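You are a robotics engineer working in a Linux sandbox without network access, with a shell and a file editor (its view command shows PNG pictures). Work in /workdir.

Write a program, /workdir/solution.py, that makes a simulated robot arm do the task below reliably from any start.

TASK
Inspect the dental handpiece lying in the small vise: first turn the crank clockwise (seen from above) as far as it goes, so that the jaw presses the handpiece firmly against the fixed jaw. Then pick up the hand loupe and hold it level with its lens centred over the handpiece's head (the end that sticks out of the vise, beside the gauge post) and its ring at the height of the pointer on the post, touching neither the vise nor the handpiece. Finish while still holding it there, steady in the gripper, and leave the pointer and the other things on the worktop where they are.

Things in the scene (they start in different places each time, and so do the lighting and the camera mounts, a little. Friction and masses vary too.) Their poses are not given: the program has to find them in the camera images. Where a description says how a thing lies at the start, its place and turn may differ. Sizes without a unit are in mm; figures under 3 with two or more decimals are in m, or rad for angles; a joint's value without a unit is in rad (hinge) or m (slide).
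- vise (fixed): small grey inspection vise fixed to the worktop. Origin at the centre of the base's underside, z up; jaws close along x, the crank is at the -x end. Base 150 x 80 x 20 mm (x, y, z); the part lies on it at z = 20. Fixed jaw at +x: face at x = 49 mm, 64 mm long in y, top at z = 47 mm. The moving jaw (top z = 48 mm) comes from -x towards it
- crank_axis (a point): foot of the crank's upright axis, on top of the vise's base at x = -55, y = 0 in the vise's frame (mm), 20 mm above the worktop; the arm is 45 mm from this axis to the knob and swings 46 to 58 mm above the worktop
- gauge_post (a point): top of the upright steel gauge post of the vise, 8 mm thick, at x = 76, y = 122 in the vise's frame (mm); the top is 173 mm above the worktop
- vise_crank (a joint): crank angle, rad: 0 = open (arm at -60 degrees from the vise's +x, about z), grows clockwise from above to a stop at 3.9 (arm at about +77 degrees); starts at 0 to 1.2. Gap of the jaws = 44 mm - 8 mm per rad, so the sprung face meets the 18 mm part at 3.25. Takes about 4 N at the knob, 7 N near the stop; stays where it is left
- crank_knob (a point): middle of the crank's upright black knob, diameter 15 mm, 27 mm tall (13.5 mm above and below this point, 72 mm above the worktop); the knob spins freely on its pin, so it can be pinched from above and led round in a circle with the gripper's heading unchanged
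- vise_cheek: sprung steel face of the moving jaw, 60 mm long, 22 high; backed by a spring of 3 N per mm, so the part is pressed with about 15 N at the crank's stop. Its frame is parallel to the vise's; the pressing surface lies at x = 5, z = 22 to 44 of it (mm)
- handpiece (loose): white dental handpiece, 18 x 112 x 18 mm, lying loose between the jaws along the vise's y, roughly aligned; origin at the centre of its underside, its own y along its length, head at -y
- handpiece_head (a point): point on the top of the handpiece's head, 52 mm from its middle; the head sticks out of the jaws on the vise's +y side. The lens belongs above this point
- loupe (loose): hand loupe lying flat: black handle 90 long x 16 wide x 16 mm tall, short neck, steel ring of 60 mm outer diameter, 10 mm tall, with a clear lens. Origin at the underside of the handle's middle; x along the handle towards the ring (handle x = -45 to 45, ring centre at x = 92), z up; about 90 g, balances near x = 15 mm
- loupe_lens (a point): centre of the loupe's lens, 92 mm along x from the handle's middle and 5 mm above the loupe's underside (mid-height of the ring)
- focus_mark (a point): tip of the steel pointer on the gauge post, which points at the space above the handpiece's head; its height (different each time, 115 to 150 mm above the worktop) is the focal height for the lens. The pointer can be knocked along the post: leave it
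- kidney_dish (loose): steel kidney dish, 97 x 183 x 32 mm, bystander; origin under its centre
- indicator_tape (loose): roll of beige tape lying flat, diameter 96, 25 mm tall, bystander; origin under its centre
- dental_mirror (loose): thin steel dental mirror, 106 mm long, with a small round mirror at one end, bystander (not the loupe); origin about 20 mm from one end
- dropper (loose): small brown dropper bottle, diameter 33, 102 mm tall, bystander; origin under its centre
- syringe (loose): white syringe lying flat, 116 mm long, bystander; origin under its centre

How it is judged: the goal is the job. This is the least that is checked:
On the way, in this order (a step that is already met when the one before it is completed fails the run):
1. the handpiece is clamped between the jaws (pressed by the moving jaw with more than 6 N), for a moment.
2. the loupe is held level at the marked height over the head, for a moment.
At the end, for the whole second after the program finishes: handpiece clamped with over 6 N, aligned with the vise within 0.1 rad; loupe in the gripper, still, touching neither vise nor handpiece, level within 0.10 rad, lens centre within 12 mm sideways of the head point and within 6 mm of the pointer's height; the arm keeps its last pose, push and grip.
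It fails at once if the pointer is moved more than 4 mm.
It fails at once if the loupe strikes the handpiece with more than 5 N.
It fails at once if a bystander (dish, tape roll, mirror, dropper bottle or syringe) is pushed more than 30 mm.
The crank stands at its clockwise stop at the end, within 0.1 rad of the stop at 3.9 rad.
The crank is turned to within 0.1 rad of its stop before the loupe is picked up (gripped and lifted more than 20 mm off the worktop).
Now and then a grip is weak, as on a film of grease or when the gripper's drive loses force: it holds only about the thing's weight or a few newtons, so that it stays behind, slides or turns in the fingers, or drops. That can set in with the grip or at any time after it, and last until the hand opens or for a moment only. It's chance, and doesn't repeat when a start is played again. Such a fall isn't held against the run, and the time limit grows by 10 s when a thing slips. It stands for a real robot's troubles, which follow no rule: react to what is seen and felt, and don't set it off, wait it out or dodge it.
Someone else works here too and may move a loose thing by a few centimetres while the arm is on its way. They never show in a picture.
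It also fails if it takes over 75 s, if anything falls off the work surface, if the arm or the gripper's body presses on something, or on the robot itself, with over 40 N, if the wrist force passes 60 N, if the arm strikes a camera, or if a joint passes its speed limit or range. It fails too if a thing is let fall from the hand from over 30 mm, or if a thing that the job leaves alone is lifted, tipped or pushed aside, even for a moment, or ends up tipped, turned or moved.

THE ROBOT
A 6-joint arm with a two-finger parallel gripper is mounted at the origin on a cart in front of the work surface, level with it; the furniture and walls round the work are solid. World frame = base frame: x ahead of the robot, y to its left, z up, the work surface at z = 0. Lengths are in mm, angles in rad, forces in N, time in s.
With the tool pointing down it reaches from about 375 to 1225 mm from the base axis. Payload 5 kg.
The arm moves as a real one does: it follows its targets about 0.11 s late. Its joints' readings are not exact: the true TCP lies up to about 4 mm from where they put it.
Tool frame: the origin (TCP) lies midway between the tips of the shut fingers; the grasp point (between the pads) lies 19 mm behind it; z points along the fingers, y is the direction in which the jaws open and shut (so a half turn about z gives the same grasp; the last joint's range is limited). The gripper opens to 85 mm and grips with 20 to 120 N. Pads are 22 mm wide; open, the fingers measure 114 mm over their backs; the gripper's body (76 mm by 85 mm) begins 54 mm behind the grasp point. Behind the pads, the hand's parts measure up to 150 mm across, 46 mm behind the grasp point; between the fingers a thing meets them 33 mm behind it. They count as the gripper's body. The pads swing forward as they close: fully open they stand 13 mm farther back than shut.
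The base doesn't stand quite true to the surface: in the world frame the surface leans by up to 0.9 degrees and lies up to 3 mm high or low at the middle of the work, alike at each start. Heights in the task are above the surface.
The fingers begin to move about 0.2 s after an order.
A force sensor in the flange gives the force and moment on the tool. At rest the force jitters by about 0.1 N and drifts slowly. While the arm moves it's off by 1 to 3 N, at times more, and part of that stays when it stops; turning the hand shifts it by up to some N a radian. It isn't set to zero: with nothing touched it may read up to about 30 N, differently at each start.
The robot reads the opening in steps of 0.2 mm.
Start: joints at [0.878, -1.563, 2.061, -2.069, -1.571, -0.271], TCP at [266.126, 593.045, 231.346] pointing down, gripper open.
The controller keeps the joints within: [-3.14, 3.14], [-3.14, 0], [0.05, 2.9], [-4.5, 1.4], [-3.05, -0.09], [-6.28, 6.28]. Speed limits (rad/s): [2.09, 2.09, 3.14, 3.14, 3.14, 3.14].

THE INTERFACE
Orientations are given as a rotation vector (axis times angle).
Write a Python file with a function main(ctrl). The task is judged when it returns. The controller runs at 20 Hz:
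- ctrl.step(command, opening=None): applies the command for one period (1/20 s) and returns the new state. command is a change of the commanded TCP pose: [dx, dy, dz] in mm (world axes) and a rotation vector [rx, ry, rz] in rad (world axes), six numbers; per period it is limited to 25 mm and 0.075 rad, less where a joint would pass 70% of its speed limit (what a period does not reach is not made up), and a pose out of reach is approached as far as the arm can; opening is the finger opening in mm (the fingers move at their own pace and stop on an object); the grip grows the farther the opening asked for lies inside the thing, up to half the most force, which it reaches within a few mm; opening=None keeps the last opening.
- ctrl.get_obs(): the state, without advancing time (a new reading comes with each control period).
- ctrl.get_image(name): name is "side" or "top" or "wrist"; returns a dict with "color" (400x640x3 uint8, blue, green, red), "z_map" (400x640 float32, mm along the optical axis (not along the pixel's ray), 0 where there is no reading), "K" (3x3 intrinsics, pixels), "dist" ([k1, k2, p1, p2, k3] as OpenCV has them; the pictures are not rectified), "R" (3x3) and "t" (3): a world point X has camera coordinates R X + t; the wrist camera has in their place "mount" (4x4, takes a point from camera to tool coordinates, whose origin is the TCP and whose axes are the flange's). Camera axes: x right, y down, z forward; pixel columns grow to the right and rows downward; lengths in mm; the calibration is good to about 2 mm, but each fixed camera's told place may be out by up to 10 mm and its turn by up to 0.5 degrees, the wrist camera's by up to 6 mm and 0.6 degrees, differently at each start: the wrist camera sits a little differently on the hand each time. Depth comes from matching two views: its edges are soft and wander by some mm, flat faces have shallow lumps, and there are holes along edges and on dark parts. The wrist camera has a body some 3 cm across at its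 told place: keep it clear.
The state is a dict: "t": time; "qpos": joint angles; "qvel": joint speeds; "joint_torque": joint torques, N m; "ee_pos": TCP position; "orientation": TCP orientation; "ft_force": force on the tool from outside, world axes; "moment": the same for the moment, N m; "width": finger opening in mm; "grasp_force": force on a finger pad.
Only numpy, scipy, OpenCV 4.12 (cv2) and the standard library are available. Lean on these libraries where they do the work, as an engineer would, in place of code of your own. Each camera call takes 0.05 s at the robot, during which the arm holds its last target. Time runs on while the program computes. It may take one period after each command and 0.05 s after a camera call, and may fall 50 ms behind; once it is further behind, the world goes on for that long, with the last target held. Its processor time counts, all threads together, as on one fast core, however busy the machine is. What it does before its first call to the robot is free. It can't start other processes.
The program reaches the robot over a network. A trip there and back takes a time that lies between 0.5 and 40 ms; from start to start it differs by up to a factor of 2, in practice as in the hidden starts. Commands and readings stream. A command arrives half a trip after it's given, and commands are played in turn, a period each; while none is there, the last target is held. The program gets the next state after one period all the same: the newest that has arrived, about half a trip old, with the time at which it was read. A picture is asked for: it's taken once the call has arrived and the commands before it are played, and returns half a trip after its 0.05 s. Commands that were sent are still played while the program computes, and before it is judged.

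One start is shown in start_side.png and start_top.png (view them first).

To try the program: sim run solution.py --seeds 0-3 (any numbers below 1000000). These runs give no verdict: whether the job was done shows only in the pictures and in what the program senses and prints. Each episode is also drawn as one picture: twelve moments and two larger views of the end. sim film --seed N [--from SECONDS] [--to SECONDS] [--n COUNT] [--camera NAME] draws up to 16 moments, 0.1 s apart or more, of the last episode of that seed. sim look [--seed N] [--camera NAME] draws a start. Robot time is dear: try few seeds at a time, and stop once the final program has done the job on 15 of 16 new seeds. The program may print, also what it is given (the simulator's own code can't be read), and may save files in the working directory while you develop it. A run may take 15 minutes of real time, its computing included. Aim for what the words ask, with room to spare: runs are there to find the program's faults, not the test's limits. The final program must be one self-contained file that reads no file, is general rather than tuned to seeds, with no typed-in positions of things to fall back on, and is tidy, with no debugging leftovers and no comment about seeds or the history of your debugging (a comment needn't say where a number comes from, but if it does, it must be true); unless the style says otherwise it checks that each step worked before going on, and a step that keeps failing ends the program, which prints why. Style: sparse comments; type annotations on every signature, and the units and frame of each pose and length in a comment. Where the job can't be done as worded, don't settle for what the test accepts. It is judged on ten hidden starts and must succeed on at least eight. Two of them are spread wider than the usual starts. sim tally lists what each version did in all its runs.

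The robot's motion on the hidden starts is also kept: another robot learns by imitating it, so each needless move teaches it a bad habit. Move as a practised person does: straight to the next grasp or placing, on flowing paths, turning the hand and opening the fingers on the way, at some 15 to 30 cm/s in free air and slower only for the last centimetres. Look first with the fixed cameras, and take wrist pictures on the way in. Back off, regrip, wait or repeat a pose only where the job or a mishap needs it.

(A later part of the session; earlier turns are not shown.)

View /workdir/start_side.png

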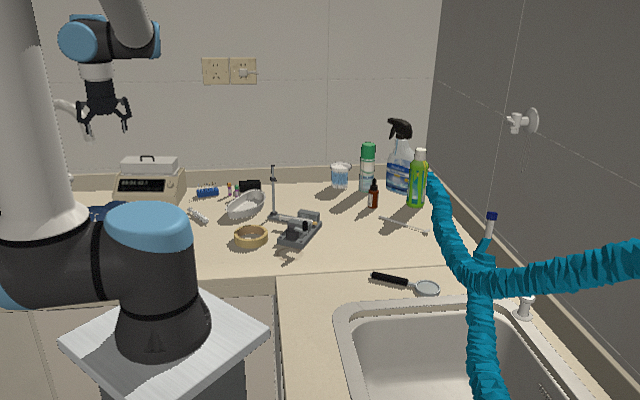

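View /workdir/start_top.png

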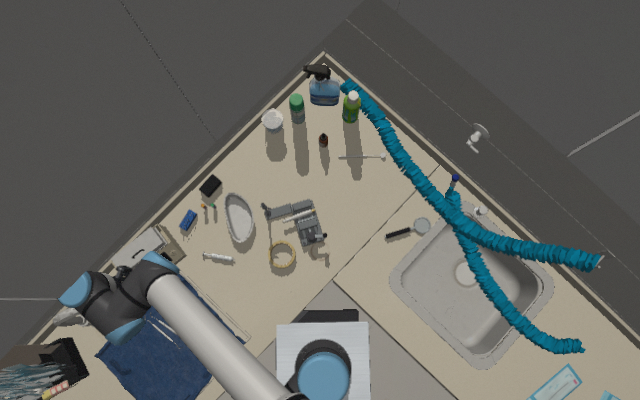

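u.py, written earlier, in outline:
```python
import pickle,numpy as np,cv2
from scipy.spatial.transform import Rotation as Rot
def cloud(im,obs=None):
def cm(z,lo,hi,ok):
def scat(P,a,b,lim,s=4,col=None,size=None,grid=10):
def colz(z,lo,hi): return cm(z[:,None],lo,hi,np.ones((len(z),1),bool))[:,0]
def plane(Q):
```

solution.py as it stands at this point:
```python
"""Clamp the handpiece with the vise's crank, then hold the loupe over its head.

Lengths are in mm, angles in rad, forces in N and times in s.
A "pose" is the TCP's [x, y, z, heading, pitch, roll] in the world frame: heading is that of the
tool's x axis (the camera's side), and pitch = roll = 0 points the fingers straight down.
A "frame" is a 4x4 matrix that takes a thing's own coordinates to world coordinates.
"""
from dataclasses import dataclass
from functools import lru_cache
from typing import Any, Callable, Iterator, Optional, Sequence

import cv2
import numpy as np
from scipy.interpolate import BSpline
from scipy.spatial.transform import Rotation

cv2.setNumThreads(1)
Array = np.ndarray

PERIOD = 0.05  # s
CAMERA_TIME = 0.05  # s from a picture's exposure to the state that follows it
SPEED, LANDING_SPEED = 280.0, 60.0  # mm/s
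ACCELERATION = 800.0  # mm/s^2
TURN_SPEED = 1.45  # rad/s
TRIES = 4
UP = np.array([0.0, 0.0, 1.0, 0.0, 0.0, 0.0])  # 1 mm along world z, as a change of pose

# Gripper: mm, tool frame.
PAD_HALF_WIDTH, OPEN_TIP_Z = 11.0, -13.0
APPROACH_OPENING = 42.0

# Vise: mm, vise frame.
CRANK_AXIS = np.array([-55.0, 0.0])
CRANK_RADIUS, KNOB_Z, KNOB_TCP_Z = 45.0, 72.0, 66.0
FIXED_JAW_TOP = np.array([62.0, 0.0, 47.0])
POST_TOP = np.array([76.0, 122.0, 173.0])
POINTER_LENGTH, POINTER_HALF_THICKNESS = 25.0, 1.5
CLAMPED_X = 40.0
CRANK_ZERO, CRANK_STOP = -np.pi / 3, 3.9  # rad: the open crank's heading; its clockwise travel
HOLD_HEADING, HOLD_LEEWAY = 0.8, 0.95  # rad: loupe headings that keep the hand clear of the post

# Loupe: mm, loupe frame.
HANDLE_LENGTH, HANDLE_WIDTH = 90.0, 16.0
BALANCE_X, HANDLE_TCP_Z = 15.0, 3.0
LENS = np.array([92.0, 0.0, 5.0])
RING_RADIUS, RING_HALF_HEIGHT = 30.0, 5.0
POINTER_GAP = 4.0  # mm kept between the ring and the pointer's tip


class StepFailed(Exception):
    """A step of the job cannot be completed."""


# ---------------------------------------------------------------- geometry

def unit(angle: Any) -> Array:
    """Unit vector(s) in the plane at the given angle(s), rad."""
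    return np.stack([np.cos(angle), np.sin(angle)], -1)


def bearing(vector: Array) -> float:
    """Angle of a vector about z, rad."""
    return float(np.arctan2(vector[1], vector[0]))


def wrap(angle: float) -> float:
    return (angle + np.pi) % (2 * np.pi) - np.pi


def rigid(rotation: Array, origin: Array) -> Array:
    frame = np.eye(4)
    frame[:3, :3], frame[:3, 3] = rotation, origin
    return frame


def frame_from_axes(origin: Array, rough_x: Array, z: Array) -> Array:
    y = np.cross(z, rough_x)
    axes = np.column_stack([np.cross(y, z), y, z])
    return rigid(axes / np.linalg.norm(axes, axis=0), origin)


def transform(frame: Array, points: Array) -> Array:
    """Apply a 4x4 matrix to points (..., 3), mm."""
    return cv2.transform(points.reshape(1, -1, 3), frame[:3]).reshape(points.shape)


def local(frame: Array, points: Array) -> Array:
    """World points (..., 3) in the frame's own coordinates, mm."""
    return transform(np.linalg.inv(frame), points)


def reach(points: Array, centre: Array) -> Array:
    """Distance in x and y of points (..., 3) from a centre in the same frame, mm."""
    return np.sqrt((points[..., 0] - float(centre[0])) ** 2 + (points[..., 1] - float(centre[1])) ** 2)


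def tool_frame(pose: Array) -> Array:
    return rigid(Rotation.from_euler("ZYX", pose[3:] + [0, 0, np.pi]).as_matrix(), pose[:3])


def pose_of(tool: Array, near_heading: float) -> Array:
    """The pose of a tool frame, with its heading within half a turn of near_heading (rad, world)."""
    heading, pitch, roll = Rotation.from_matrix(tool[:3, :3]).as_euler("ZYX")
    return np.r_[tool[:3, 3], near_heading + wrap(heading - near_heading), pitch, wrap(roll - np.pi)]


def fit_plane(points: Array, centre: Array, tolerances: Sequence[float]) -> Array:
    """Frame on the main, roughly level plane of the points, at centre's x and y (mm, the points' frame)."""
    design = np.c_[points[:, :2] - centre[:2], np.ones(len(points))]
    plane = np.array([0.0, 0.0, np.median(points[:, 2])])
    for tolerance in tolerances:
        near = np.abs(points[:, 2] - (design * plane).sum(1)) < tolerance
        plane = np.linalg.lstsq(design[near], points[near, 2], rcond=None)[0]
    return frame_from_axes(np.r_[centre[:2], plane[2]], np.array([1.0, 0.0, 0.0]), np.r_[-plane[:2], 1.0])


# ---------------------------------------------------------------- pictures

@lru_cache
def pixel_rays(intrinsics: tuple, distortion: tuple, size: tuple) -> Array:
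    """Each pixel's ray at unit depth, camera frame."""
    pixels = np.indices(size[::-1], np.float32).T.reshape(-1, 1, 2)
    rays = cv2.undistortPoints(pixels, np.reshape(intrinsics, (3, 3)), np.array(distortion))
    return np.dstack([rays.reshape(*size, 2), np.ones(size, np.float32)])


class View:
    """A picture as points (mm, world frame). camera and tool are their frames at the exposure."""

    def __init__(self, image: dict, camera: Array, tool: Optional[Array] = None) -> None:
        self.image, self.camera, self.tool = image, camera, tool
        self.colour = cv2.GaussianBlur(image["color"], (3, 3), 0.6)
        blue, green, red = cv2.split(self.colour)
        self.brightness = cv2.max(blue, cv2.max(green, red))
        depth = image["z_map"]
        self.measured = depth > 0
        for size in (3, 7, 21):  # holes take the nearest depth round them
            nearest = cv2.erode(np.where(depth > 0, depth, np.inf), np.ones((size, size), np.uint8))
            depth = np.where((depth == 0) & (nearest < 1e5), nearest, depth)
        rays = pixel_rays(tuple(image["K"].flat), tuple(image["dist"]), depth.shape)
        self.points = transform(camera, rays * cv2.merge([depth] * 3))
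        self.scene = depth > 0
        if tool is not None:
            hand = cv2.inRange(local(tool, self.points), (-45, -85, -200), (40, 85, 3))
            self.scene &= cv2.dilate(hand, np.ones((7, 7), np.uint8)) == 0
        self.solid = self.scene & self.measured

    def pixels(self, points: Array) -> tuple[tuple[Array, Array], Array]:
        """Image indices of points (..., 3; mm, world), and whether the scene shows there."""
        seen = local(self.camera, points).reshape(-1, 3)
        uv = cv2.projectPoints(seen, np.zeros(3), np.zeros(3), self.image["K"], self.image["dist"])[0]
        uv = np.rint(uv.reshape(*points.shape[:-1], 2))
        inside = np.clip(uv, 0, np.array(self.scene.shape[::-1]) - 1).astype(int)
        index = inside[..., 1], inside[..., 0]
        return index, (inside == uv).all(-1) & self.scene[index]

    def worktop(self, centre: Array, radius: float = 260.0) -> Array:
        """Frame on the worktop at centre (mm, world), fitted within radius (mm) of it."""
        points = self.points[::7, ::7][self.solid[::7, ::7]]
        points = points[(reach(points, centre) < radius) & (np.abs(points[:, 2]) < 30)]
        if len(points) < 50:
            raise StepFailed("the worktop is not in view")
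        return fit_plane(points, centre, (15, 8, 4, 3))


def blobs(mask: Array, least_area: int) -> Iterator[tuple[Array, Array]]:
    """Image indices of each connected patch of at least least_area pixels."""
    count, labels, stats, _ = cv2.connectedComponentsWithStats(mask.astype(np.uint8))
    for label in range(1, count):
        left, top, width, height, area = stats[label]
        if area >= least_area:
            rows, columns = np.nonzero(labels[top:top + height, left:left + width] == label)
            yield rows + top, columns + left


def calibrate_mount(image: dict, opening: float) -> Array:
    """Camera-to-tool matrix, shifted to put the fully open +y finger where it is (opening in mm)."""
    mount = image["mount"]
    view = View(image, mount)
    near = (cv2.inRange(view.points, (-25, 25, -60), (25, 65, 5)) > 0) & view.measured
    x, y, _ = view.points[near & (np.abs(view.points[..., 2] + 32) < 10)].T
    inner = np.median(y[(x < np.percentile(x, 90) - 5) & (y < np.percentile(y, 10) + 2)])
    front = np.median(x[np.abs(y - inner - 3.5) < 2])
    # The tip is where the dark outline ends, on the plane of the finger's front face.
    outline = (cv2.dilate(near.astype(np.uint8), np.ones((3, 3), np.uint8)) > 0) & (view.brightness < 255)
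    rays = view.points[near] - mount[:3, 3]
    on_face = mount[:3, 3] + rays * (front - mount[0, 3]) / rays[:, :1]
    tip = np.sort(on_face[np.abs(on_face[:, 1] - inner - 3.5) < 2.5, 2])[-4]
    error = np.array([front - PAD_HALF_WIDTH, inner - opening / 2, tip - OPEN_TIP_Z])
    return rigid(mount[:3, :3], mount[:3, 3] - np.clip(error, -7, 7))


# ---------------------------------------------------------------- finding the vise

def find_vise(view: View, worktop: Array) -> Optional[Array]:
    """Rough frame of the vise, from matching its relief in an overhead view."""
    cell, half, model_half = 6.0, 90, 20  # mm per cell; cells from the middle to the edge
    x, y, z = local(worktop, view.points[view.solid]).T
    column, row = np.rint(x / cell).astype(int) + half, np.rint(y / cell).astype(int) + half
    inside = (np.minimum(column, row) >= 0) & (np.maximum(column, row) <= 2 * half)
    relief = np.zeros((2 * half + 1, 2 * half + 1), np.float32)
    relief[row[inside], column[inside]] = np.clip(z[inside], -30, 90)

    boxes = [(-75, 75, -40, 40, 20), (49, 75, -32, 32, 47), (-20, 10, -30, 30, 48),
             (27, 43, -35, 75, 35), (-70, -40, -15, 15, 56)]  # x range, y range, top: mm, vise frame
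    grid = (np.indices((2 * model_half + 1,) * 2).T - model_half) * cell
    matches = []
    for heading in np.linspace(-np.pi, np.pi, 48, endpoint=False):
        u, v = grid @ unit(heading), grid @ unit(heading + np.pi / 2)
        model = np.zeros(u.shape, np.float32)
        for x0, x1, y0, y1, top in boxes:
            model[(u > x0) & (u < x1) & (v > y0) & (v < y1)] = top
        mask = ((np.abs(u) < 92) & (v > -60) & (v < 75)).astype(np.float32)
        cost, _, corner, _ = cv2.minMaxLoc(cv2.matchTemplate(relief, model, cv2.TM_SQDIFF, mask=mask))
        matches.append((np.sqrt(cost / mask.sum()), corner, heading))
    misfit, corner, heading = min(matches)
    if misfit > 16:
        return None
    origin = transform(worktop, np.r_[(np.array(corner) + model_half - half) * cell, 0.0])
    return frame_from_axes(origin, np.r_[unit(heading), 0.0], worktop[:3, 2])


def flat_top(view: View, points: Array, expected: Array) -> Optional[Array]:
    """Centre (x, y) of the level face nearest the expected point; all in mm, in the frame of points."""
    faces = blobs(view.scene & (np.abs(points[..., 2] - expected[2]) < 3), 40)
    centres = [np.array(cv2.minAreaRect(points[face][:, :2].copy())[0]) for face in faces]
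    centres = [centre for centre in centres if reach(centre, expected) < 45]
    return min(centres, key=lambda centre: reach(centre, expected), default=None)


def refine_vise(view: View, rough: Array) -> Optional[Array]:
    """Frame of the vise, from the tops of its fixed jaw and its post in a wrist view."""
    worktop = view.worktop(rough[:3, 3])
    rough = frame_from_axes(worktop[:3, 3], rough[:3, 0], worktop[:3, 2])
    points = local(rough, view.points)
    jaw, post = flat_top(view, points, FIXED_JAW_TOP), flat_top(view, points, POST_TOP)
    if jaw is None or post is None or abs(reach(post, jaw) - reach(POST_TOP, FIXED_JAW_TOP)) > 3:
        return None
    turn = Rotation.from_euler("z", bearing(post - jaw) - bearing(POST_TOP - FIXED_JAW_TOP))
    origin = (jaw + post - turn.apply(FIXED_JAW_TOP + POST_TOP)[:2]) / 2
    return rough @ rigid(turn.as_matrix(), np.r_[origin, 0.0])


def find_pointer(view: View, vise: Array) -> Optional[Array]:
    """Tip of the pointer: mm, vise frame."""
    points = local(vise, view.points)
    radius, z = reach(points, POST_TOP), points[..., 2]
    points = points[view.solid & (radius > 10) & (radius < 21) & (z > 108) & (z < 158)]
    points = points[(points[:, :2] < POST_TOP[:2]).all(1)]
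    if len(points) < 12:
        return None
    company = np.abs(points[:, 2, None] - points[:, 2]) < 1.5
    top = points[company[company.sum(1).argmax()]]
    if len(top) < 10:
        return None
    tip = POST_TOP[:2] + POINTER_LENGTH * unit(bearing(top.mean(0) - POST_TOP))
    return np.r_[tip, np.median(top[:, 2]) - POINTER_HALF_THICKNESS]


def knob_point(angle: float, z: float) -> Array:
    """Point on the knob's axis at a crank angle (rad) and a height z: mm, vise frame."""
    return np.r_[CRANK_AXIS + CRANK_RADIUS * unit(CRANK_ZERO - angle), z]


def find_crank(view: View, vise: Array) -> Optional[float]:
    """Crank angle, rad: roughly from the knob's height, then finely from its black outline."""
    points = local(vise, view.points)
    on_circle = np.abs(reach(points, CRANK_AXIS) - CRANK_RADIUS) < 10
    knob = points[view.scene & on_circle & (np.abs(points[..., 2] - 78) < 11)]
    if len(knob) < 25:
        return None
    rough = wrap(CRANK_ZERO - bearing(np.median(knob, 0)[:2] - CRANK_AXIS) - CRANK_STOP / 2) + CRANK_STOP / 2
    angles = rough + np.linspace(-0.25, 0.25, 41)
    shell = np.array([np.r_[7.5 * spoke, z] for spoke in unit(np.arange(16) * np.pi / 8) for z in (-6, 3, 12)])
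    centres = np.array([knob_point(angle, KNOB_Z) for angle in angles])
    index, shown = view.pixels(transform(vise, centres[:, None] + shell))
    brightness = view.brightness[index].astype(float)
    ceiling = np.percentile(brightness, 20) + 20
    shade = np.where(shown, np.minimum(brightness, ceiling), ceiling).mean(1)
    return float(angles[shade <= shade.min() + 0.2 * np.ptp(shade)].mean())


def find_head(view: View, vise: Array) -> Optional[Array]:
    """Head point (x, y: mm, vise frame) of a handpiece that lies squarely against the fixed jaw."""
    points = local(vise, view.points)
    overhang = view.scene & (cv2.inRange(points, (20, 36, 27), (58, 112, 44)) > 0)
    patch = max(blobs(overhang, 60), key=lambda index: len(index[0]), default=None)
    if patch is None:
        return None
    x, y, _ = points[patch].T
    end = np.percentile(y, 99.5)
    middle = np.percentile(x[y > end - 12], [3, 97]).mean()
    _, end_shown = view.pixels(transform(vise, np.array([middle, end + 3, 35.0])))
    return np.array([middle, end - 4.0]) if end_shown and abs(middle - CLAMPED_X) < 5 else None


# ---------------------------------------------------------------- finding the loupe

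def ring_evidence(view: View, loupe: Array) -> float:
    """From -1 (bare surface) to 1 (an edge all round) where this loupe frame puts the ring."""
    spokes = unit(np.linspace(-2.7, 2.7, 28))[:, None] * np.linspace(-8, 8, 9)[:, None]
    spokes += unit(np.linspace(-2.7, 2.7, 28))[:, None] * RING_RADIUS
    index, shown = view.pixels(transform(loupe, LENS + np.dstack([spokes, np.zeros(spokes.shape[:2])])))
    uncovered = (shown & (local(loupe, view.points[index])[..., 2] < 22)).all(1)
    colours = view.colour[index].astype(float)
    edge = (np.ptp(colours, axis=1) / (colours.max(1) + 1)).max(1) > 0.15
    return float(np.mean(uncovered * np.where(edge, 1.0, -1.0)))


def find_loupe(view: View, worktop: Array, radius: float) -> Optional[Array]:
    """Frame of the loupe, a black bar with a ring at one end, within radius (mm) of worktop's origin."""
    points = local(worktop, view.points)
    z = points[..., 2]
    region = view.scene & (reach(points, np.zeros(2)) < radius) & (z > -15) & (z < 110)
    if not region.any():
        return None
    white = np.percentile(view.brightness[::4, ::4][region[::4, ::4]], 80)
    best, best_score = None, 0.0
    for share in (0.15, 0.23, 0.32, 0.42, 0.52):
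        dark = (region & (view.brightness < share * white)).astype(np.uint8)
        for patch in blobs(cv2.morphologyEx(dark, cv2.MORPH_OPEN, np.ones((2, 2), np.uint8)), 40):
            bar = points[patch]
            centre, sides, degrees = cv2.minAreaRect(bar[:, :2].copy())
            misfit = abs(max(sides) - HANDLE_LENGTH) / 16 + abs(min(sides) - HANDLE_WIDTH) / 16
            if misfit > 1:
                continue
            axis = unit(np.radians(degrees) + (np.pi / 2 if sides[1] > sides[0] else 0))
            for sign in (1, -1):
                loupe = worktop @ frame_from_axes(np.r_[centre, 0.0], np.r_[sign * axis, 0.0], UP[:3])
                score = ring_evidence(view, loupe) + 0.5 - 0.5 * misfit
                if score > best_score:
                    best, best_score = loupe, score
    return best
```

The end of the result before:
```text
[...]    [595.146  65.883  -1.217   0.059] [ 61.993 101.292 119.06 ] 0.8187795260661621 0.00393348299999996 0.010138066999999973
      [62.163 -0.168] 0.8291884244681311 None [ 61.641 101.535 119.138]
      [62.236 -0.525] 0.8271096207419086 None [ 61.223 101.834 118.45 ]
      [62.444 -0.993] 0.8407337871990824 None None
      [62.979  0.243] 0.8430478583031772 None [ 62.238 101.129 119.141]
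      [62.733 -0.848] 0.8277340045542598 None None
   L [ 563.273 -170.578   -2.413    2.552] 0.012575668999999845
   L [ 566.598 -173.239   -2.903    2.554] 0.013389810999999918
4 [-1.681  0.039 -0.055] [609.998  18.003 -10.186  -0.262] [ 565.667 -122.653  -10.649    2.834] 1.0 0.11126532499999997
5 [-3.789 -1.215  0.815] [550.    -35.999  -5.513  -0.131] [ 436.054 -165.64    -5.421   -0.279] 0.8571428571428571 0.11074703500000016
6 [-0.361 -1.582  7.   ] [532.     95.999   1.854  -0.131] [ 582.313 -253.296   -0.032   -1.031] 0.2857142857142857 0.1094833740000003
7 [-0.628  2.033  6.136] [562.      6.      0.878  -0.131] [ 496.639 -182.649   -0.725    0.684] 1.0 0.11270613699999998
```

```bash
cd /workdir; cat > v2.py <<'E'
from u import *
import solution as S
ims=[]
for s in range(8):
    d=pickle.load(open(f'data/s{s}.pkl','rb'));w=d['wrist'];m=S.calibrate_mount(w,85.47);m[2,3]=w['mount'][2,3]
    v=S.View(w,m);z=np.arange(-30,2,1.);idx,_=v.pixels(np.c_[z*0+11,z*0+42.7+3.5,z]);print(v.brightness[idx]);print(w['z_map'][idx].astype(int))
    g=(255*(w['color']/255.)**.5).astype(np.uint8);g[idx[0][::10],idx[1][::10]]=(0,0,255)
    ims.append(cv2.resize(g[235:335,420:520],None,fx=4,fy=4,interpolation=0))
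cv2.imwrite('a.png',np.vstack([np.hstack(ims[:4]),np.hstack(ims[4:])]))
E
python3 v2.py
```

View /workdir/a.png

```text
[ 96  95  97  96  93  94  94  97  94  95  93 104 135 160 170 171 170 170 169 170 170 170 171 171 170 171 171 171 169 169 171 171]
[128 130 131 132 132 134 135 136 136 137 138 144   0   0 412 414 412 412 411 410 409 409 408 407 408 407 407 408 407 406 405 404]
[102 101 100 101 102 101 102 100 100 102 101 104 119 154 182 191 192 192 191 192 193 193 193 193 193 191 192 192 193 193 193 193]
[129 129 130 130 130 132 134 134 135 137 138 140 148   0 367 412 411 410 410 409 409 410 409 408 408 409 407 407 405 407 405 405]
[115 114 117 116 115 114 112 115 117 117 117 116 110 114 148 177 186 187 186 186 186 186 186 186 187 186 187 185 186 185 186 187]
[130 130 131 131 133 133 134 135 137 137 138 140 140 154   0   0 413 413 412 413 412 410 411 408 409 409 408 407 408 407 407 405]
[ 87  86  86  82  84  85  85  84  84  84  86  94  99 101 103 100 110 136 157 181 193 195 197 198 197 197 197 196 198 197 196 196]
[128 128 130 130 131 131 133 134 135 137 142   0 322 406 409 409 407 407 404 405 405 405 403 402 402 404 401 401 401 400 401 402]
[ 86  87  85  87  86  86  86  86  85  84  88  86  86  88  83  85  87  95 129 144 147 153 153 159 174 188 188 189 190 189 190 189]
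[127 128 129 130 131 131 132 134 134 136 137 138 139 139 140 141 143 166   0 400 401 408 408 409 411 410 409 409 408 408 407 407]
[ 75  74  75  76  73  75  75  77  74  74  73  75  76  73  79 116 170 206 217 219 219 218 218 218 218 218 218 218 219 218 218 214]
[127 129 128 129 131 132 133 134 133 134 135 137 136 140 140 143 160   0 383 409 408 408 407 408 407 406 405 406 405 403 404 404]
[ 75  75  77  75  77  77  76  76  77 114 130 142 140 147 153 138 117 123 145 169 171 181 184 185 185 184 184 184 184 185 181 179]
[127 128 130 131 131 132 134 134 135   0 402 405 407 400 396 393 394 398 401 403 402 404 403 401 403 401 400 401 399 399 398 398]
[ 63  64  66  67  67  63  65  67  63  68  74 114 163 188 196 195 195 195 195 186 164 143 130 128 130 131 130 130 128 131 130 129]
[129 128 130 129 132 132 133 134 135 136 136 144   0 375 407 407 407 406 405 405 405 404 402 401 402 403 401 400 402 399 400 401]
```

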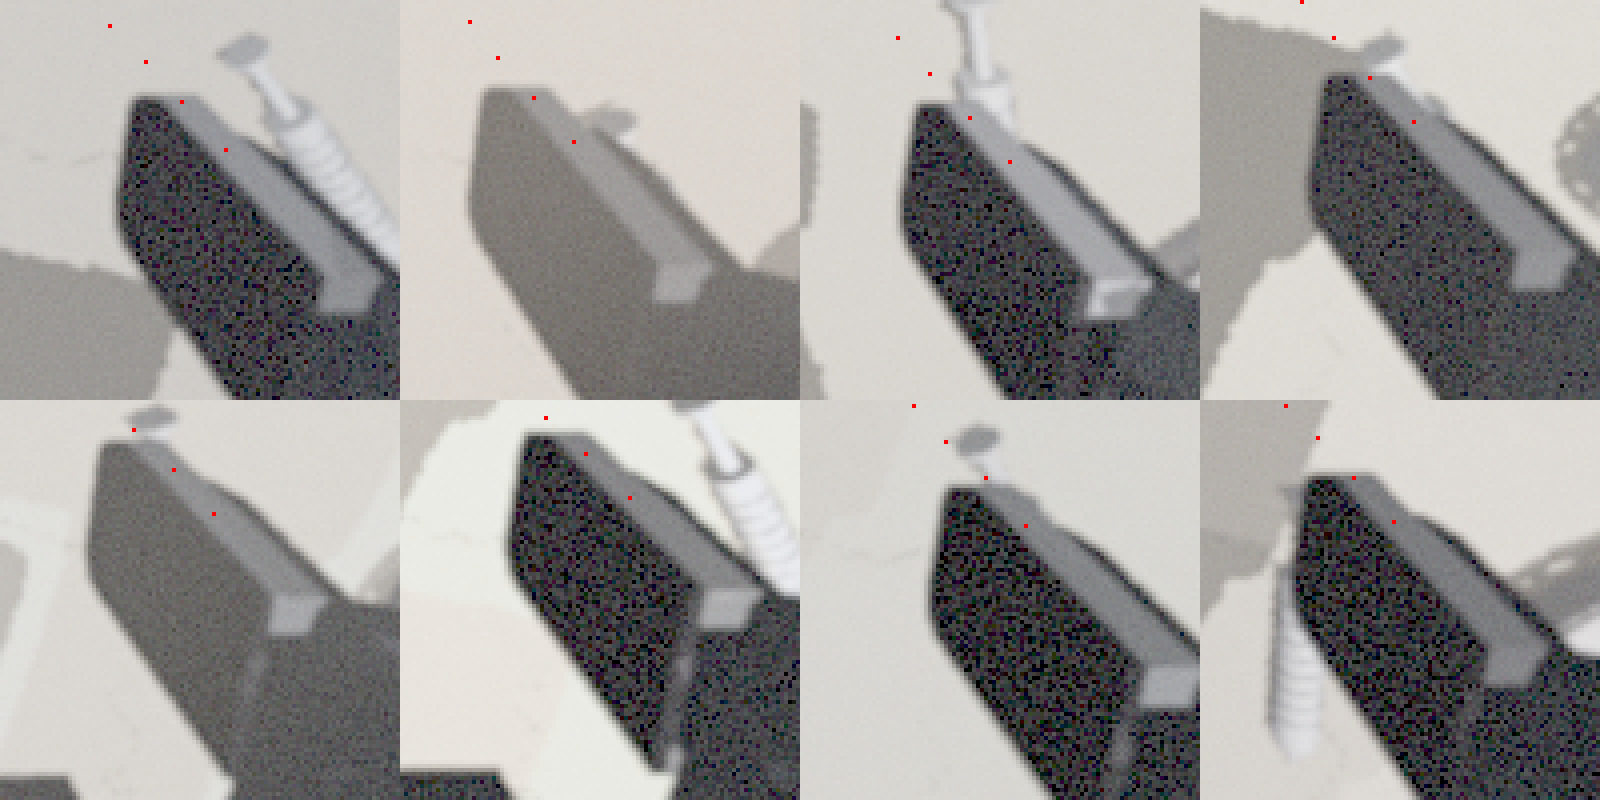

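```bash
cd /workdir; sed -i '/outline = (cv2.dilate/d; s/where the dark outline ends/where the outline ends/' solution.py
cat >> solution.py <<'E'


def find_held_lens(view: View) -> Optional[Array]:
    """Lens-to-tool matrix (z along the lens's axis, on the fingers' side) of a loupe in the hand."""
    points = local(view.tool, view.points)
    near = view.solid & (cv2.inRange(points, (35, -50, -25), (125, 50, 35)) > 0)
    disc = cv2.morphologyEx(near.astype(np.uint8), cv2.MORPH_CLOSE, np.ones((5, 5), np.uint8))
    disc = cv2.morphologyEx(disc, cv2.MORPH_OPEN, cv2.getStructuringElement(cv2.MORPH_ELLIPSE, (61, 61)))
    points = points[near & (disc > 0)]
    if len(points) < 4000:
        return None
    face = fit_plane(points[::5], points.mean(0), (30, 6, 4))
    points = local(face, points)
    points = points[np.abs(points[:, 2]) < 4]
    centre, radius = cv2.minEnclosingCircle(points[:, :2].copy())
    if abs(radius - RING_RADIUS) > 3:
        return None
    rim = np.median(points[np.abs(reach(points, np.array(centre)) - RING_RADIUS + 2.5) < 1, 2])
    return face @ rigid(np.eye(3), np.r_[centre, rim + RING_HALF_HEIGHT])


def way_out(view: View, loupe: Array) -> Array:
    """Level shift (mm, world) that draws the ring from under whatever hangs over it."""
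    points = local(loupe, view.points[::2, ::2][view.solid[::2, ::2]])
    distance = reach(points, LENS)
    over = (distance < RING_RADIUS + 8) & (points[:, 2] > 25)
    if over.sum() < 10:
        return np.zeros(3)
    overlap = RING_RADIUS + 12 - np.percentile(distance[over], 5)
    return loupe[:3, :2] @ unit(bearing(LENS - points[over].mean(0))) * overlap


# ---------------------------------------------------------------- the arm

class Arm:
    """Streams smooth paths. pose is the commanded pose and velocity its rate of change per s."""

    def __init__(self, ctrl: Any) -> None:
        self.ctrl = ctrl
        self.state = ctrl.get_obs()
        self.pose = pose_of(self.tool(), 0.0)
        self.velocity = np.zeros(6)
        self.opening: Optional[float] = None  # mm, sent with each command
        self.mount = calibrate_mount(ctrl.get_image("wrist"), self.state["width"])

    def tool(self) -> Array:
        """The measured tool frame."""
        return rigid(Rotation.from_rotvec(self.state["orientation"]).as_matrix(), self.state["ee_pos"])

    def step(self, pose: Array) -> None:
        turn = Rotation.from_matrix(tool_frame(pose)[:3, :3] @ tool_frame(self.pose)[:3, :3].T)
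        self.state = self.ctrl.step(np.r_[pose[:3] - self.pose[:3], turn.as_rotvec()], self.opening)
        self.pose, self.velocity = pose, (pose - self.pose) / PERIOD

    def hold(self, seconds: float, until: Callable[[], bool] = lambda: False) -> None:
        for _ in range(round(seconds / PERIOD)):
            if until():
                return
            self.step(self.pose)

    def glide(self, corners: Sequence[Array], until: Callable[[], bool] = lambda: False) -> bool:
        """Sweep on from the present motion, rounding the corner poses, to rest at the last one.

        Returns False, still moving, if until() comes true on the way.
        """
        lead = [self.pose + 0.12 * self.velocity] if np.linalg.norm(self.velocity[:3]) > 30 else []
        control = np.array([self.pose, *lead, *corners])
        degree = min(2, len(control) - 1)
        knots = np.r_[[0] * degree, np.linspace(0, 1, len(control) - degree + 1), [1] * degree]
        path = BSpline(knots, control, degree)(np.linspace(0, 1, 300))

        scale = np.repeat([1.0, SPEED / TURN_SPEED], 3)
        moves = np.diff(path, axis=0) * scale
        lengths = np.linalg.norm(moves.reshape(-1, 2, 3), axis=2).max(1) + 1e-9
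        along = np.r_[0, np.cumsum(lengths)]
        bend = np.linalg.norm(np.diff(moves / lengths[:, None], axis=0), axis=1) / lengths[1:]
        entry = np.linalg.norm((self.velocity * scale).reshape(2, 3), axis=1).max()
        limit = np.r_[entry, np.sqrt(1.5 * ACCELERATION / (bend + 1e-9)), 0]
        limit = np.minimum(limit, np.minimum(SPEED, LANDING_SPEED + 4 * (along[-1] - along))) ** 2
        gain = 2 * ACCELERATION * along
        speeding_up = np.minimum.accumulate(limit - gain) + gain
        braking = np.minimum.accumulate((limit + gain)[::-1])[::-1] - gain
        speed = np.sqrt(np.maximum(np.minimum(speeding_up, braking), 1e-6))
        times = np.r_[0, np.cumsum(2 * lengths / (speed[:-1] + speed[1:]))]

        for time in np.arange(PERIOD, times[-1] + PERIOD, PERIOD):
            self.step(np.array([np.interp(time, times, coordinate) for coordinate in path.T]))
            if until():
                return False
        return True

    def look(self) -> View:
        """A wrist view, which may be taken on the move."""
        self.state = self.ctrl.get_obs()
        start, before = self.state["t"], pose_of(self.tool(), self.pose[3])
        image = self.ctrl.get_image("wrist")
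        self.state = self.ctrl.get_obs()
        after = pose_of(self.tool(), self.pose[3])
        tool = tool_frame(after + (before - after) * CAMERA_TIME / max(self.state["t"] - start, CAMERA_TIME))
        return View(image, tool @ self.mount, tool)

    def look_from(self, camera: str) -> View:
        image = self.ctrl.get_image(camera)
        return View(image, np.linalg.inv(rigid(image["R"], image["t"])))
E
cat > touch_tail.py <<'E'
def main(ctrl):
    arm=Arm(ctrl);arm.opening=16
    g=np.array([400,200,25,0,0,0.])
    arm.glide([g+200*UP,g]);arm.hold(.3)
    v=arm.look();w=v.worktop(g[:3],150);f0=arm.state['ft_force'].copy();out=[]
    arm.glide([np.r_[g[:2],w[2,3]+7,0,0,0]]);arm.hold(.2);f0=arm.state['ft_force'].copy()
    for i in range(70):
        arm.step(arm.pose-.25*UP);f=(arm.state['ft_force']-f0)[2]
        out.append((round(arm.pose[2]-w[2,3],1),round(arm.state['ee_pos'][2]-w[2,3],1),round(f,1)))
        if f>10:break
    print(w[2,3],np.array(out[-6:]).tolist())
E
cat solution.py touch_tail.py > touch.py; sim run touch.py --seeds 3-6
```

```text
seed 3: ran (4.05 s)
  peaks (forces smoothed over 0.04 s; joint_speed as a share of its limit): {'wrist_N': 60.51, 'joint_speed': 0.28}
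  printed:
    0.036314528916689126 [[4.8, 5.4, -0.3], [4.5, 5.2, -0.1], [4.2, 4.9, -0.1], [4.0, 4.7, -0.1], [3.8, 4.5, 8.5], [3.5, 4.3, 31.5]]
seed 4: ran (3.94 s)
  peaks (forces smoothed over 0.04 s; joint_speed as a share of its limit): {'wrist_N': 60.27, 'joint_speed': 0.28}
  printed:
    -0.5661197551882038 [[5.5, 6.1, 0.3], [5.2, 5.9, 0.2], [5.0, 5.6, 0.1], [4.8, 5.4, 0.2], [4.5, 5.1, 0.9], [4.2, 5.0, 22.1]]
seed 5: ran (4.06 s)
  peaks (forces smoothed over 0.04 s; joint_speed as a share of its limit): {'wrist_N': 60.53, 'joint_speed': 0.28}
  printed:
    0.06825238736030823 [[4.8, 5.4, -0.2], [4.5, 5.2, -0.2], [4.2, 4.9, -0.2], [4.0, 4.7, -0.3], [3.8, 4.4, 6.0], [3.5, 4.3, 29.1]]
seed 6: ran (4.24 s)
  peaks (forces smoothed over 0.04 s; joint_speed as a share of its limit): {'wrist_N': 60.83, 'joint_speed': 0.28}
  printed:
    1.1152654019407018 [[3.8, 4.4, -0.6], [3.5, 4.1, -0.8], [3.2, 3.8, -1.0], [3.0, 3.6, -0.6], [2.8, 3.4, 8.5], [2.5, 3.2, 31.8]]
seed 3 drawn, picture: /workdir/pics/film_16_3.png
seed 4 drawn, picture: /workdir/pics/film_16_4.png
seed 5 drawn, picture: /workdir/pics/film_16_5.png
seed 6 drawn, picture: /workdir/pics/film_16_6.png
4 run
```

```bash
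cd /workdir; python3 - <<'E'
s=open('solution.py').read()
s=s.replace("PAD_HALF_WIDTH, OPEN_TIP_Z = 11.0, -13.0","PAD_HALF_WIDTH = 11.0\nOPEN_TIP_Z = -17.5  # where a fully open finger's outline ends in the depth picture")
open('solution.py','w').write(s)
E
cat > touch_tail.py <<'E'
def main(ctrl):
    np.set_printoptions(precision=1,suppress=True,linewidth=150)
    arm=Arm(ctrl);arm.opening=42
    v=arm.look_from('top');w=v.worktop(np.array([550.,0]),450);V=find_vise(v,w)
    P=lambda p:np.r_[transform(V,np.array(p,float)),bearing(V[:3,0]),0,0]
    arm.glide([P([-25,130,225]),P([-25,20,210]),P([-55,-40,130])],lambda:local(V,arm.state['ee_pos'])[1]<85)
    v=arm.look();V=refine_vise(v,V);a=find_crank(v,V);print(find_pointer(v,V),a)
    g=P(knob_point(a,66));arm.glide([g+70*UP,g]);arm.hold(.3)
    v=arm.look();print(find_crank(v,V),flat_top(v,local(V,v.points),FIXED_JAW_TOP))
    f0=arm.state['ft_force'].copy();arm.opening=14;off=np.zeros(6)
    for i in range(120):
        if i>12:a+=.05 if a<3.75 else .005
        f=arm.state['ft_force']-f0
        off[:2]+=np.clip(0.01*np.sign(f[:2])*np.maximum(abs(f[:2])-5,0),-.5,.5)
        arm.step(P(knob_point(a,66))+off)
        if i%2==0 or a>3.85:print(i,round(a,3),V[:3,:3].T@f,off[:2],round(arm.state['width'],1),round(arm.state['grasp_force'],1))
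        if np.linalg.norm(f)>30 or a>4:break
E
cat solution.py touch_tail.py > touch.py; sim run touch.py --seeds 0-1
```

```text
seed 0: ran (11.33 s, 0.12 s of it while the program computed)
  peaks (forces smoothed over 0.04 s; joint_speed as a share of its limit): {'wrist_N': 25.95, 'joint_speed': 0.24}
  printed:
    [ 62.1 101.2 148.2] 0.6214685121163788
    None [60.5 -1.9]
    0 0.621 [0. 0. 0.] [0. 0.] 42.0 0.0
    2 0.621 [-0.1 -0.1  0.1] [0. 0.] 42.0 0.0
    4 0.621 [-0.1 -0.2  0. ] [0. 0.] 39.5 0.0
    6 0.621 [ 0.  -0.1 -0.2] [0. 0.] 24.9 0.0
    8 0.621 [ -1.4 -13.7   5.8] [-0.  -0.1] 14.4 13.8
    10 0.621 [ -0.2 -25.3   7.3] [-0.1 -0.5] 14.2 13.3
    12 0.621 [ -0.6 -21.9   6.7] [-0.2 -0.8] 14.2 13.0
    14 0.721 [ -0.5 -17.9   5.9] [-0.2 -1. ] 14.2 12.7
    16 0.821 [  2.7 -14.1   1.6] [-0.2 -1.2] 14.2 12.6
    18 0.921 [  2.9 -10.    1.4] [-0.2 -1.4] 14.2 12.5
    20 1.021 [ 3.  -7.1  0.4] [-0.2 -1.4] 14.2 12.4
    22 1.121 [ 2.6 -4.8 -0.9] [-0.2 -1.4] 14.2 12.3
    24 1.221 [ 4.4 -3.  -2.1] [-0.2 -1.4] 14.2 12.2
    26 1.321 [ 6.2 -0.8 -4.6] [-0.2 -1.4] 14.2 12.1
    28 1.421 [ 6.8  0.8 -5.9] [-0.2 -1.4] 14.2 12.0
    30 1.521 [ 9.   0.9 -7.8] [-0.2 -1.4] 14.2 11.9
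    32 1.621 [10.2  1.9 -9.3] [-0.1 -1.4] 14.2 11.8
    34 1.721 [ 12.5   0.6 -10.7] [ 0.1 -1.4] 14.2 11.7
    36 1.821 [ 12.2   0.8 -11.9] [ 0.2 -1.4] 14.2 11.7
    38 1.921 [ 12.7  -1.2 -11.8] [ 0.3 -1.5] 14.2 11.7
    40 2.021 [ 12.   -1.4 -12.1] [ 0.4 -1.5] 14.2 11.7
    42 2.121 [ 11.7  -3.  -12. ] [ 0.5 -1.5] 14.2 11.7
    44 2.221 [ 11.5  -5.  -11.5] [ 0.6 -1.6] 14.2 11.8
    46 2.321 [ 10.2  -5.7 -11.2] [ 0.7 -1.6] 14.2 11.9
    48 2.421 [  9.9  -6.6 -10.6] [ 0.7 -1.7] 14.2 11.9
    50 2.521 [ 7.9 -8.  -9.9] [ 0.7 -1.8] 14.2 12.0
    52 2.621 [ 7.3 -7.9 -9. ] [ 0.7 -1.9] 14.2 12.1
    54 2.721 [ 6.4 -7.6 -7.5] [ 0.7 -2. ] 14.2 12.2
    56 2.821 [ 4.2 -8.6 -6.7] [ 0.7 -2.1] 14.2 12.4
    58 2.921 [ 1.9 -7.7 -4.4] [ 0.7 -2.2] 14.2 12.5
    60 3.021 [ 0.8 -7.6 -4.1] [ 0.7 -2.2] 14.2 12.6
    62 3.121 [-1.3 -6.  -2.6] [ 0.7 -2.3] 14.2 12.6
    64 3.221 [-2.2 -5.1 -2.3] [ 0.7 -2.3] 14.2 12.7
    66 3.321 [-2.5 -4.7 -1.8] [ 0.7 -2.3] 14.2 12.7
    68 3.421 [-4.  -3.4 -1.1] [ 0.7 -2.3] 14.2 12.8
    70 3.521 [-4.9 -1.9 -0.7] [ 0.7 -2.3] 14.2 12.8
    72 3.621 [-5.6 -1.3 -0.5] [ 0.7 -2.3] 14.2 12.9
    74 3.721 [-6.4 -0.2 -0.2] [ 0.7 -2.3] 14.2 12.9
    76 3.776 [-6.2  1.   0.1] [ 0.7 -2.3] 14.2 12.9
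    78 3.786 [-6.1  2.2  0.2] [ 0.7 -2.3] 14.2 12.9
    80 3.796 [-6.6  1.4  0.4] [ 0.7 -2.3] 14.2 12.9
    82 3.806 [-6.3  2.   0.5] [ 0.7 -2.3] 14.2 12.9
    84 3.816 [-6.8  2.   0.7] [ 0.7 -2.3] 14.2 12.9
    86 3.826 [-6.8  1.9  0.7] [ 0.6 -2.3] 14.2 12.9
    88 3.836 [-6.9  2.   0.7] [ 0.6 -2.3] 14.2 12.9
    90 3.846 [-6.7  2.8  0.4] [ 0.6 -2.3] 14.2 12.9
    91 3.851 [-6.6  2.7  0.6] [ 0.6 -2.3] 14.2 12.9
    92 3.856 [-6.6  2.4  0.2] [ 0.6 -2.3] 14.2 12.9
    93 3.861 [-6.7  2.3  0.1] [ 0.6 -2.3] 14.2 12.9
    94 3.866 [-6.6  2.6  0.5] [ 0.6 -2.3] 14.2 12.9
    95 3.871 [-6.4  3.2  0.2] [ 0.6 -2.2] 14.2 12.9
    96 3.876 [-6.5  3.   0.2] [ 0.6 -2.2] 14.2 12.9
    97 3.881 [-6.7  3.1  0.1] [ 0.6 -2.2] 14.2 12.9
    98 3.886 [-6.6  3.   0.3] [ 0.6 -2.2] 14.2 12.9
    99 3.891 [-6.6  2.9  0.3] [ 0.6 -2.2] 14.2 12.9
    100 3.896 [-6.8  2.9  0.4] [ 0.6 -2.2] 14.2 12.9
    101 3.901 [-7.1  2.8  0.2] [ 0.6 -2.2] 14.2 12.9
    102 3.906 [-6.9  2.7  0.1] [ 0.6 -2.2] 14.2 12.9
    103 3.911 [-6.7  3.3  0.3] [ 0.6 -2.2] 14.2 12.9
    104 3.916 [-6.8  2.9  0.2] [ 0.6 -2.2] 14.2 12.9
    105 3.921 [-6.8  3.2  0.5] [ 0.6 -2.2] 14.2 12.9
    106 3.926 [-6.6  3.1  0.5] [ 0.6 -2.2] 14.2 12.9
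    107 3.931 [-6.5  3.9  0.3] [ 0.6 -2.2] 14.2 12.9
    108 3.936 [-6.8  3.6  0.4] [ 0.6 -2.2] 14.2 12.9
    109 3.941 [-6.6  3.5  0.3] [ 0.6 -2.2] 14.2 12.9
    110 3.946 [-6.5  3.7 -0.2] [ 0.6 -2.2] 14.2 12.9
    111 3.951 [-6.4  3.7  0.1] [ 0.6 -2.2] 14.2 13.0
    112 3.956 [-8.4  4.1  1.3] [ 0.6 -2.2] 14.2 13.1
    113 3.961 [-10.2   4.4   2.7] [ 0.6 -2.1] 14.2 13.3
    114 3.966 [-12.1   5.1   3.8] [ 0.5 -2.1] 14.2 13.4
    115 3.971 [-13.6   5.4   5.2] [ 0.5 -2. ] 14.2 13.5
    116 3.976 [-15.1   5.8   6.4] [ 0.4 -2. ] 14.2 13.6
    117 3.981 [-16.7   6.4   7.3] [ 0.3 -1.9] 14.2 13.7
    118 3.986 [-17.7   6.7   8.4] [ 0.2 -1.8] 14.2 13.7
    119 3.991 [-18.7   7.    9.4] [ 0.1 -1.7] 14.2 13.8
seed 1: ran (11.42 s, 0.11 s of it while the program computed)
  peaks (forces smoothed over 0.04 s; joint_speed as a share of its limit): {'wrist_N': 26.52, 'joint_speed': 0.25}
  printed:
    [ 61.6 101.6 116.6] 0.6354506731170558
    None [59.4 -0.2]
    0 0.635 [0. 0. 0.] [0. 0.] 42.0 0.0
    2 0.635 [ 0. -0.  0.] [0. 0.] 42.0 0.0
    4 0.635 [-0.1 -0.2 -0.1] [0. 0.] 39.5 0.0
    6 0.635 [-0.1 -0.2 -0.1] [0. 0.] 24.9 0.0
    8 0.635 [-0.2 -0.1 -0.2] [0. 0.] 14.2 11.1
    10 0.635 [-0.8 -4.7 -0.2] [0. 0.] 14.2 12.4
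    12 0.635 [-0.7 -4.6 -0.3] [0. 0.] 14.2 12.4
    14 0.735 [-0.8 -4.5 -0.4] [0. 0.] 14.2 12.2
    16 0.835 [ 4.4 -4.9 -3.5] [0. 0.] 14.2 12.2
    18 0.935 [ 3.9 -4.1 -3.2] [0. 0.] 14.2 12.2
    20 1.035 [ 4.5 -4.1 -2.9] [0. 0.] 14.2 12.2
    22 1.135 [ 4.3 -2.6 -4. ] [0. 0.] 14.2 12.2
    24 1.235 [ 3.9 -2.8 -3.6] [0. 0.] 14.2 12.2
    26 1.335 [ 4.8 -2.3 -3.7] [0. 0.] 14.2 12.2
    28 1.435 [ 6.6 -1.7 -4. ] [0. 0.] 14.2 12.1
    30 1.535 [ 7.3 -0.7 -5.3] [0.1 0. ] 14.2 12.1
    32 1.635 [ 8.3 -0.1 -5.6] [0.1 0. ] 14.2 12.0
    34 1.735 [ 9.6 -0.6 -6.7] [0.2 0. ] 14.2 11.9
    36 1.835 [10.1 -0.8 -7.8] [0.3 0. ] 14.2 11.9
    38 1.935 [11.1 -2.3 -8.4] [0.4 0. ] 14.2 11.8
    40 2.035 [10.9 -2.4 -9.6] [0.5 0. ] 14.2 11.8
    42 2.135 [10.3 -3.4 -9.2] [0.6 0. ] 14.2 11.8
    44 2.235 [  8.7  -4.7 -10.2] [0.7 0. ] 14.2 11.8
    46 2.335 [ 8.6 -5.5 -9.3] [0.8 0. ] 14.2 11.9
    48 2.435 [ 7.  -5.9 -8.8] [0.9 0. ] 14.2 12.0
    50 2.535 [ 5.1 -6.7 -7.6] [1. 0.] 14.2 12.1
    52 2.635 [ 3.4 -7.5 -6.5] [ 1. -0.] 14.2 12.2
    54 2.735 [ 2.6 -6.3 -7.2] [ 1. -0.] 14.2 12.2
    56 2.835 [ 1.9 -6.5 -5.1] [ 1. -0.] 14.2 12.3
    58 2.935 [ 0.9 -6.9 -5.1] [ 1.  -0.1] 14.2 12.4
    60 3.035 [-0.7 -6.1 -3.5] [ 1.  -0.1] 14.2 12.5
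    62 3.135 [-1.9 -6.2 -3.1] [ 1.  -0.1] 14.2 12.6
    64 3.235 [-2.9 -5.  -1.2] [ 1.  -0.1] 14.2 12.7
    66 3.335 [-3.9 -3.6 -0.1] [ 1.  -0.1] 14.2 12.8
    68 3.435 [-4.7 -2.8  1.1] [ 1.  -0.1] 14.2 12.9
    70 3.535 [-5.1 -2.5  2.6] [ 1.  -0.1] 14.2 13.0
    72 3.635 [-5.9 -1.5  4.7] [ 1.  -0.1] 14.2 13.1
    74 3.735 [-6.5  1.1  4.8] [ 1.  -0.1] 14.2 13.2
    76 3.79 [-6.3  0.9  6.4] [ 0.9 -0.1] 14.2 13.3
    78 3.8 [-6.5  2.6  5.9] [ 0.9 -0.1] 14.2 13.3
    80 3.81 [-6.1  2.3  6.5] [ 0.9 -0.1] 14.2 13.3
    82 3.82 [-6.5  2.3  6.1] [ 0.8 -0.1] 14.2 13.3
    84 3.83 [-6.4  1.7  6.2] [ 0.8 -0.1] 14.2 13.3
    86 3.84 [-6.8  2.3  6. ] [ 0.7 -0.1] 14.2 13.3
    88 3.85 [-6.8  2.4  6.1] [ 0.7 -0.1] 14.2 13.3
    89 3.855 [-6.7  2.3  6.3] [ 0.7 -0.1] 14.2 13.3
    90 3.86 [-7.   2.4  6.4] [ 0.7 -0.1] 14.2 13.3
    91 3.865 [-7.   2.3  6.3] [ 0.6 -0.1] 14.2 13.3
    92 3.87 [-6.8  2.3  6.3] [ 0.6 -0.1] 14.2 13.3
    93 3.875 [-6.6  2.7  6.4] [ 0.6 -0.1] 14.2 13.3
    94 3.88 [-6.8  2.4  6.7] [ 0.6 -0.1] 14.2 13.3
    95 3.885 [-7.   2.4  6.7] [ 0.6 -0.1] 14.2 13.3
    96 3.89 [-7.2  2.6  6.5] [ 0.5 -0.1] 14.2 13.3
    97 3.895 [-6.8  2.8  6.3] [ 0.5 -0.1] 14.2 13.3
    98 3.9 [-6.8  2.5  6.2] [ 0.5 -0.1] 14.2 13.4
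    99 3.905 [-6.8  2.4  6.3] [ 0.5 -0.1] 14.2 13.4
    100 3.91 [-6.7  2.5  6.7] [ 0.4 -0.1] 14.2 13.4
    101 3.915 [-6.7  2.4  6.9] [ 0.4 -0.1] 14.2 13.4
    102 3.92 [-6.7  2.7  6.8] [ 0.4 -0.1] 14.2 13.4
    103 3.925 [-6.7  3.4  6.7] [ 0.4 -0.1] 14.2 13.4
    104 3.93 [-6.9  3.   6.8] [ 0.4 -0.1] 14.2 13.4
    105 3.935 [-6.9  3.1  6.6] [ 0.3 -0.1] 14.2 13.4
    106 3.94 [-6.9  3.   6.8] [ 0.3 -0.1] 14.2 13.4
    107 3.945 [-6.6  3.   6.6] [ 0.3 -0.1] 14.2 13.4
    108 3.95 [-6.5  3.2  6.8] [ 0.3 -0.1] 14.2 13.4
    109 3.955 [-6.5  3.3  7. ] [ 0.2 -0.1] 14.2 13.4
    110 3.96 [-7.6  3.4  7.3] [ 0.2 -0.1] 14.2 13.6
    111 3.965 [-9.2  4.1  9.1] [ 0.2 -0.1] 14.2 13.7
    112 3.97 [-11.2   4.6  11. ] [ 0.1 -0.1] 14.2 13.9
    113 3.975 [-13.3   5.   12.2] [-0.  -0.1] 14.2 14.0
    114 3.98 [-14.9   5.6  13.4] [-0.1 -0.1] 14.2 14.1
    115 3.985 [-16.2   5.9  14.2] [-0.2 -0.1] 14.2 14.0
    116 3.99 [-17.1   6.5  14.3] [-0.4 -0.1] 14.2 14.1
    117 3.995 [-18.3   6.6  15. ] [-0.5 -0.1] 14.2 14.0
    118 4.0 [-17.8   6.6  15.1] [-0.6 -0.1] 14.2 14.0
seed 0 drawn, picture: /workdir/pics/film_18_0.png
seed 1 drawn, picture: /workdir/pics/film_18_1.png
2 run
```

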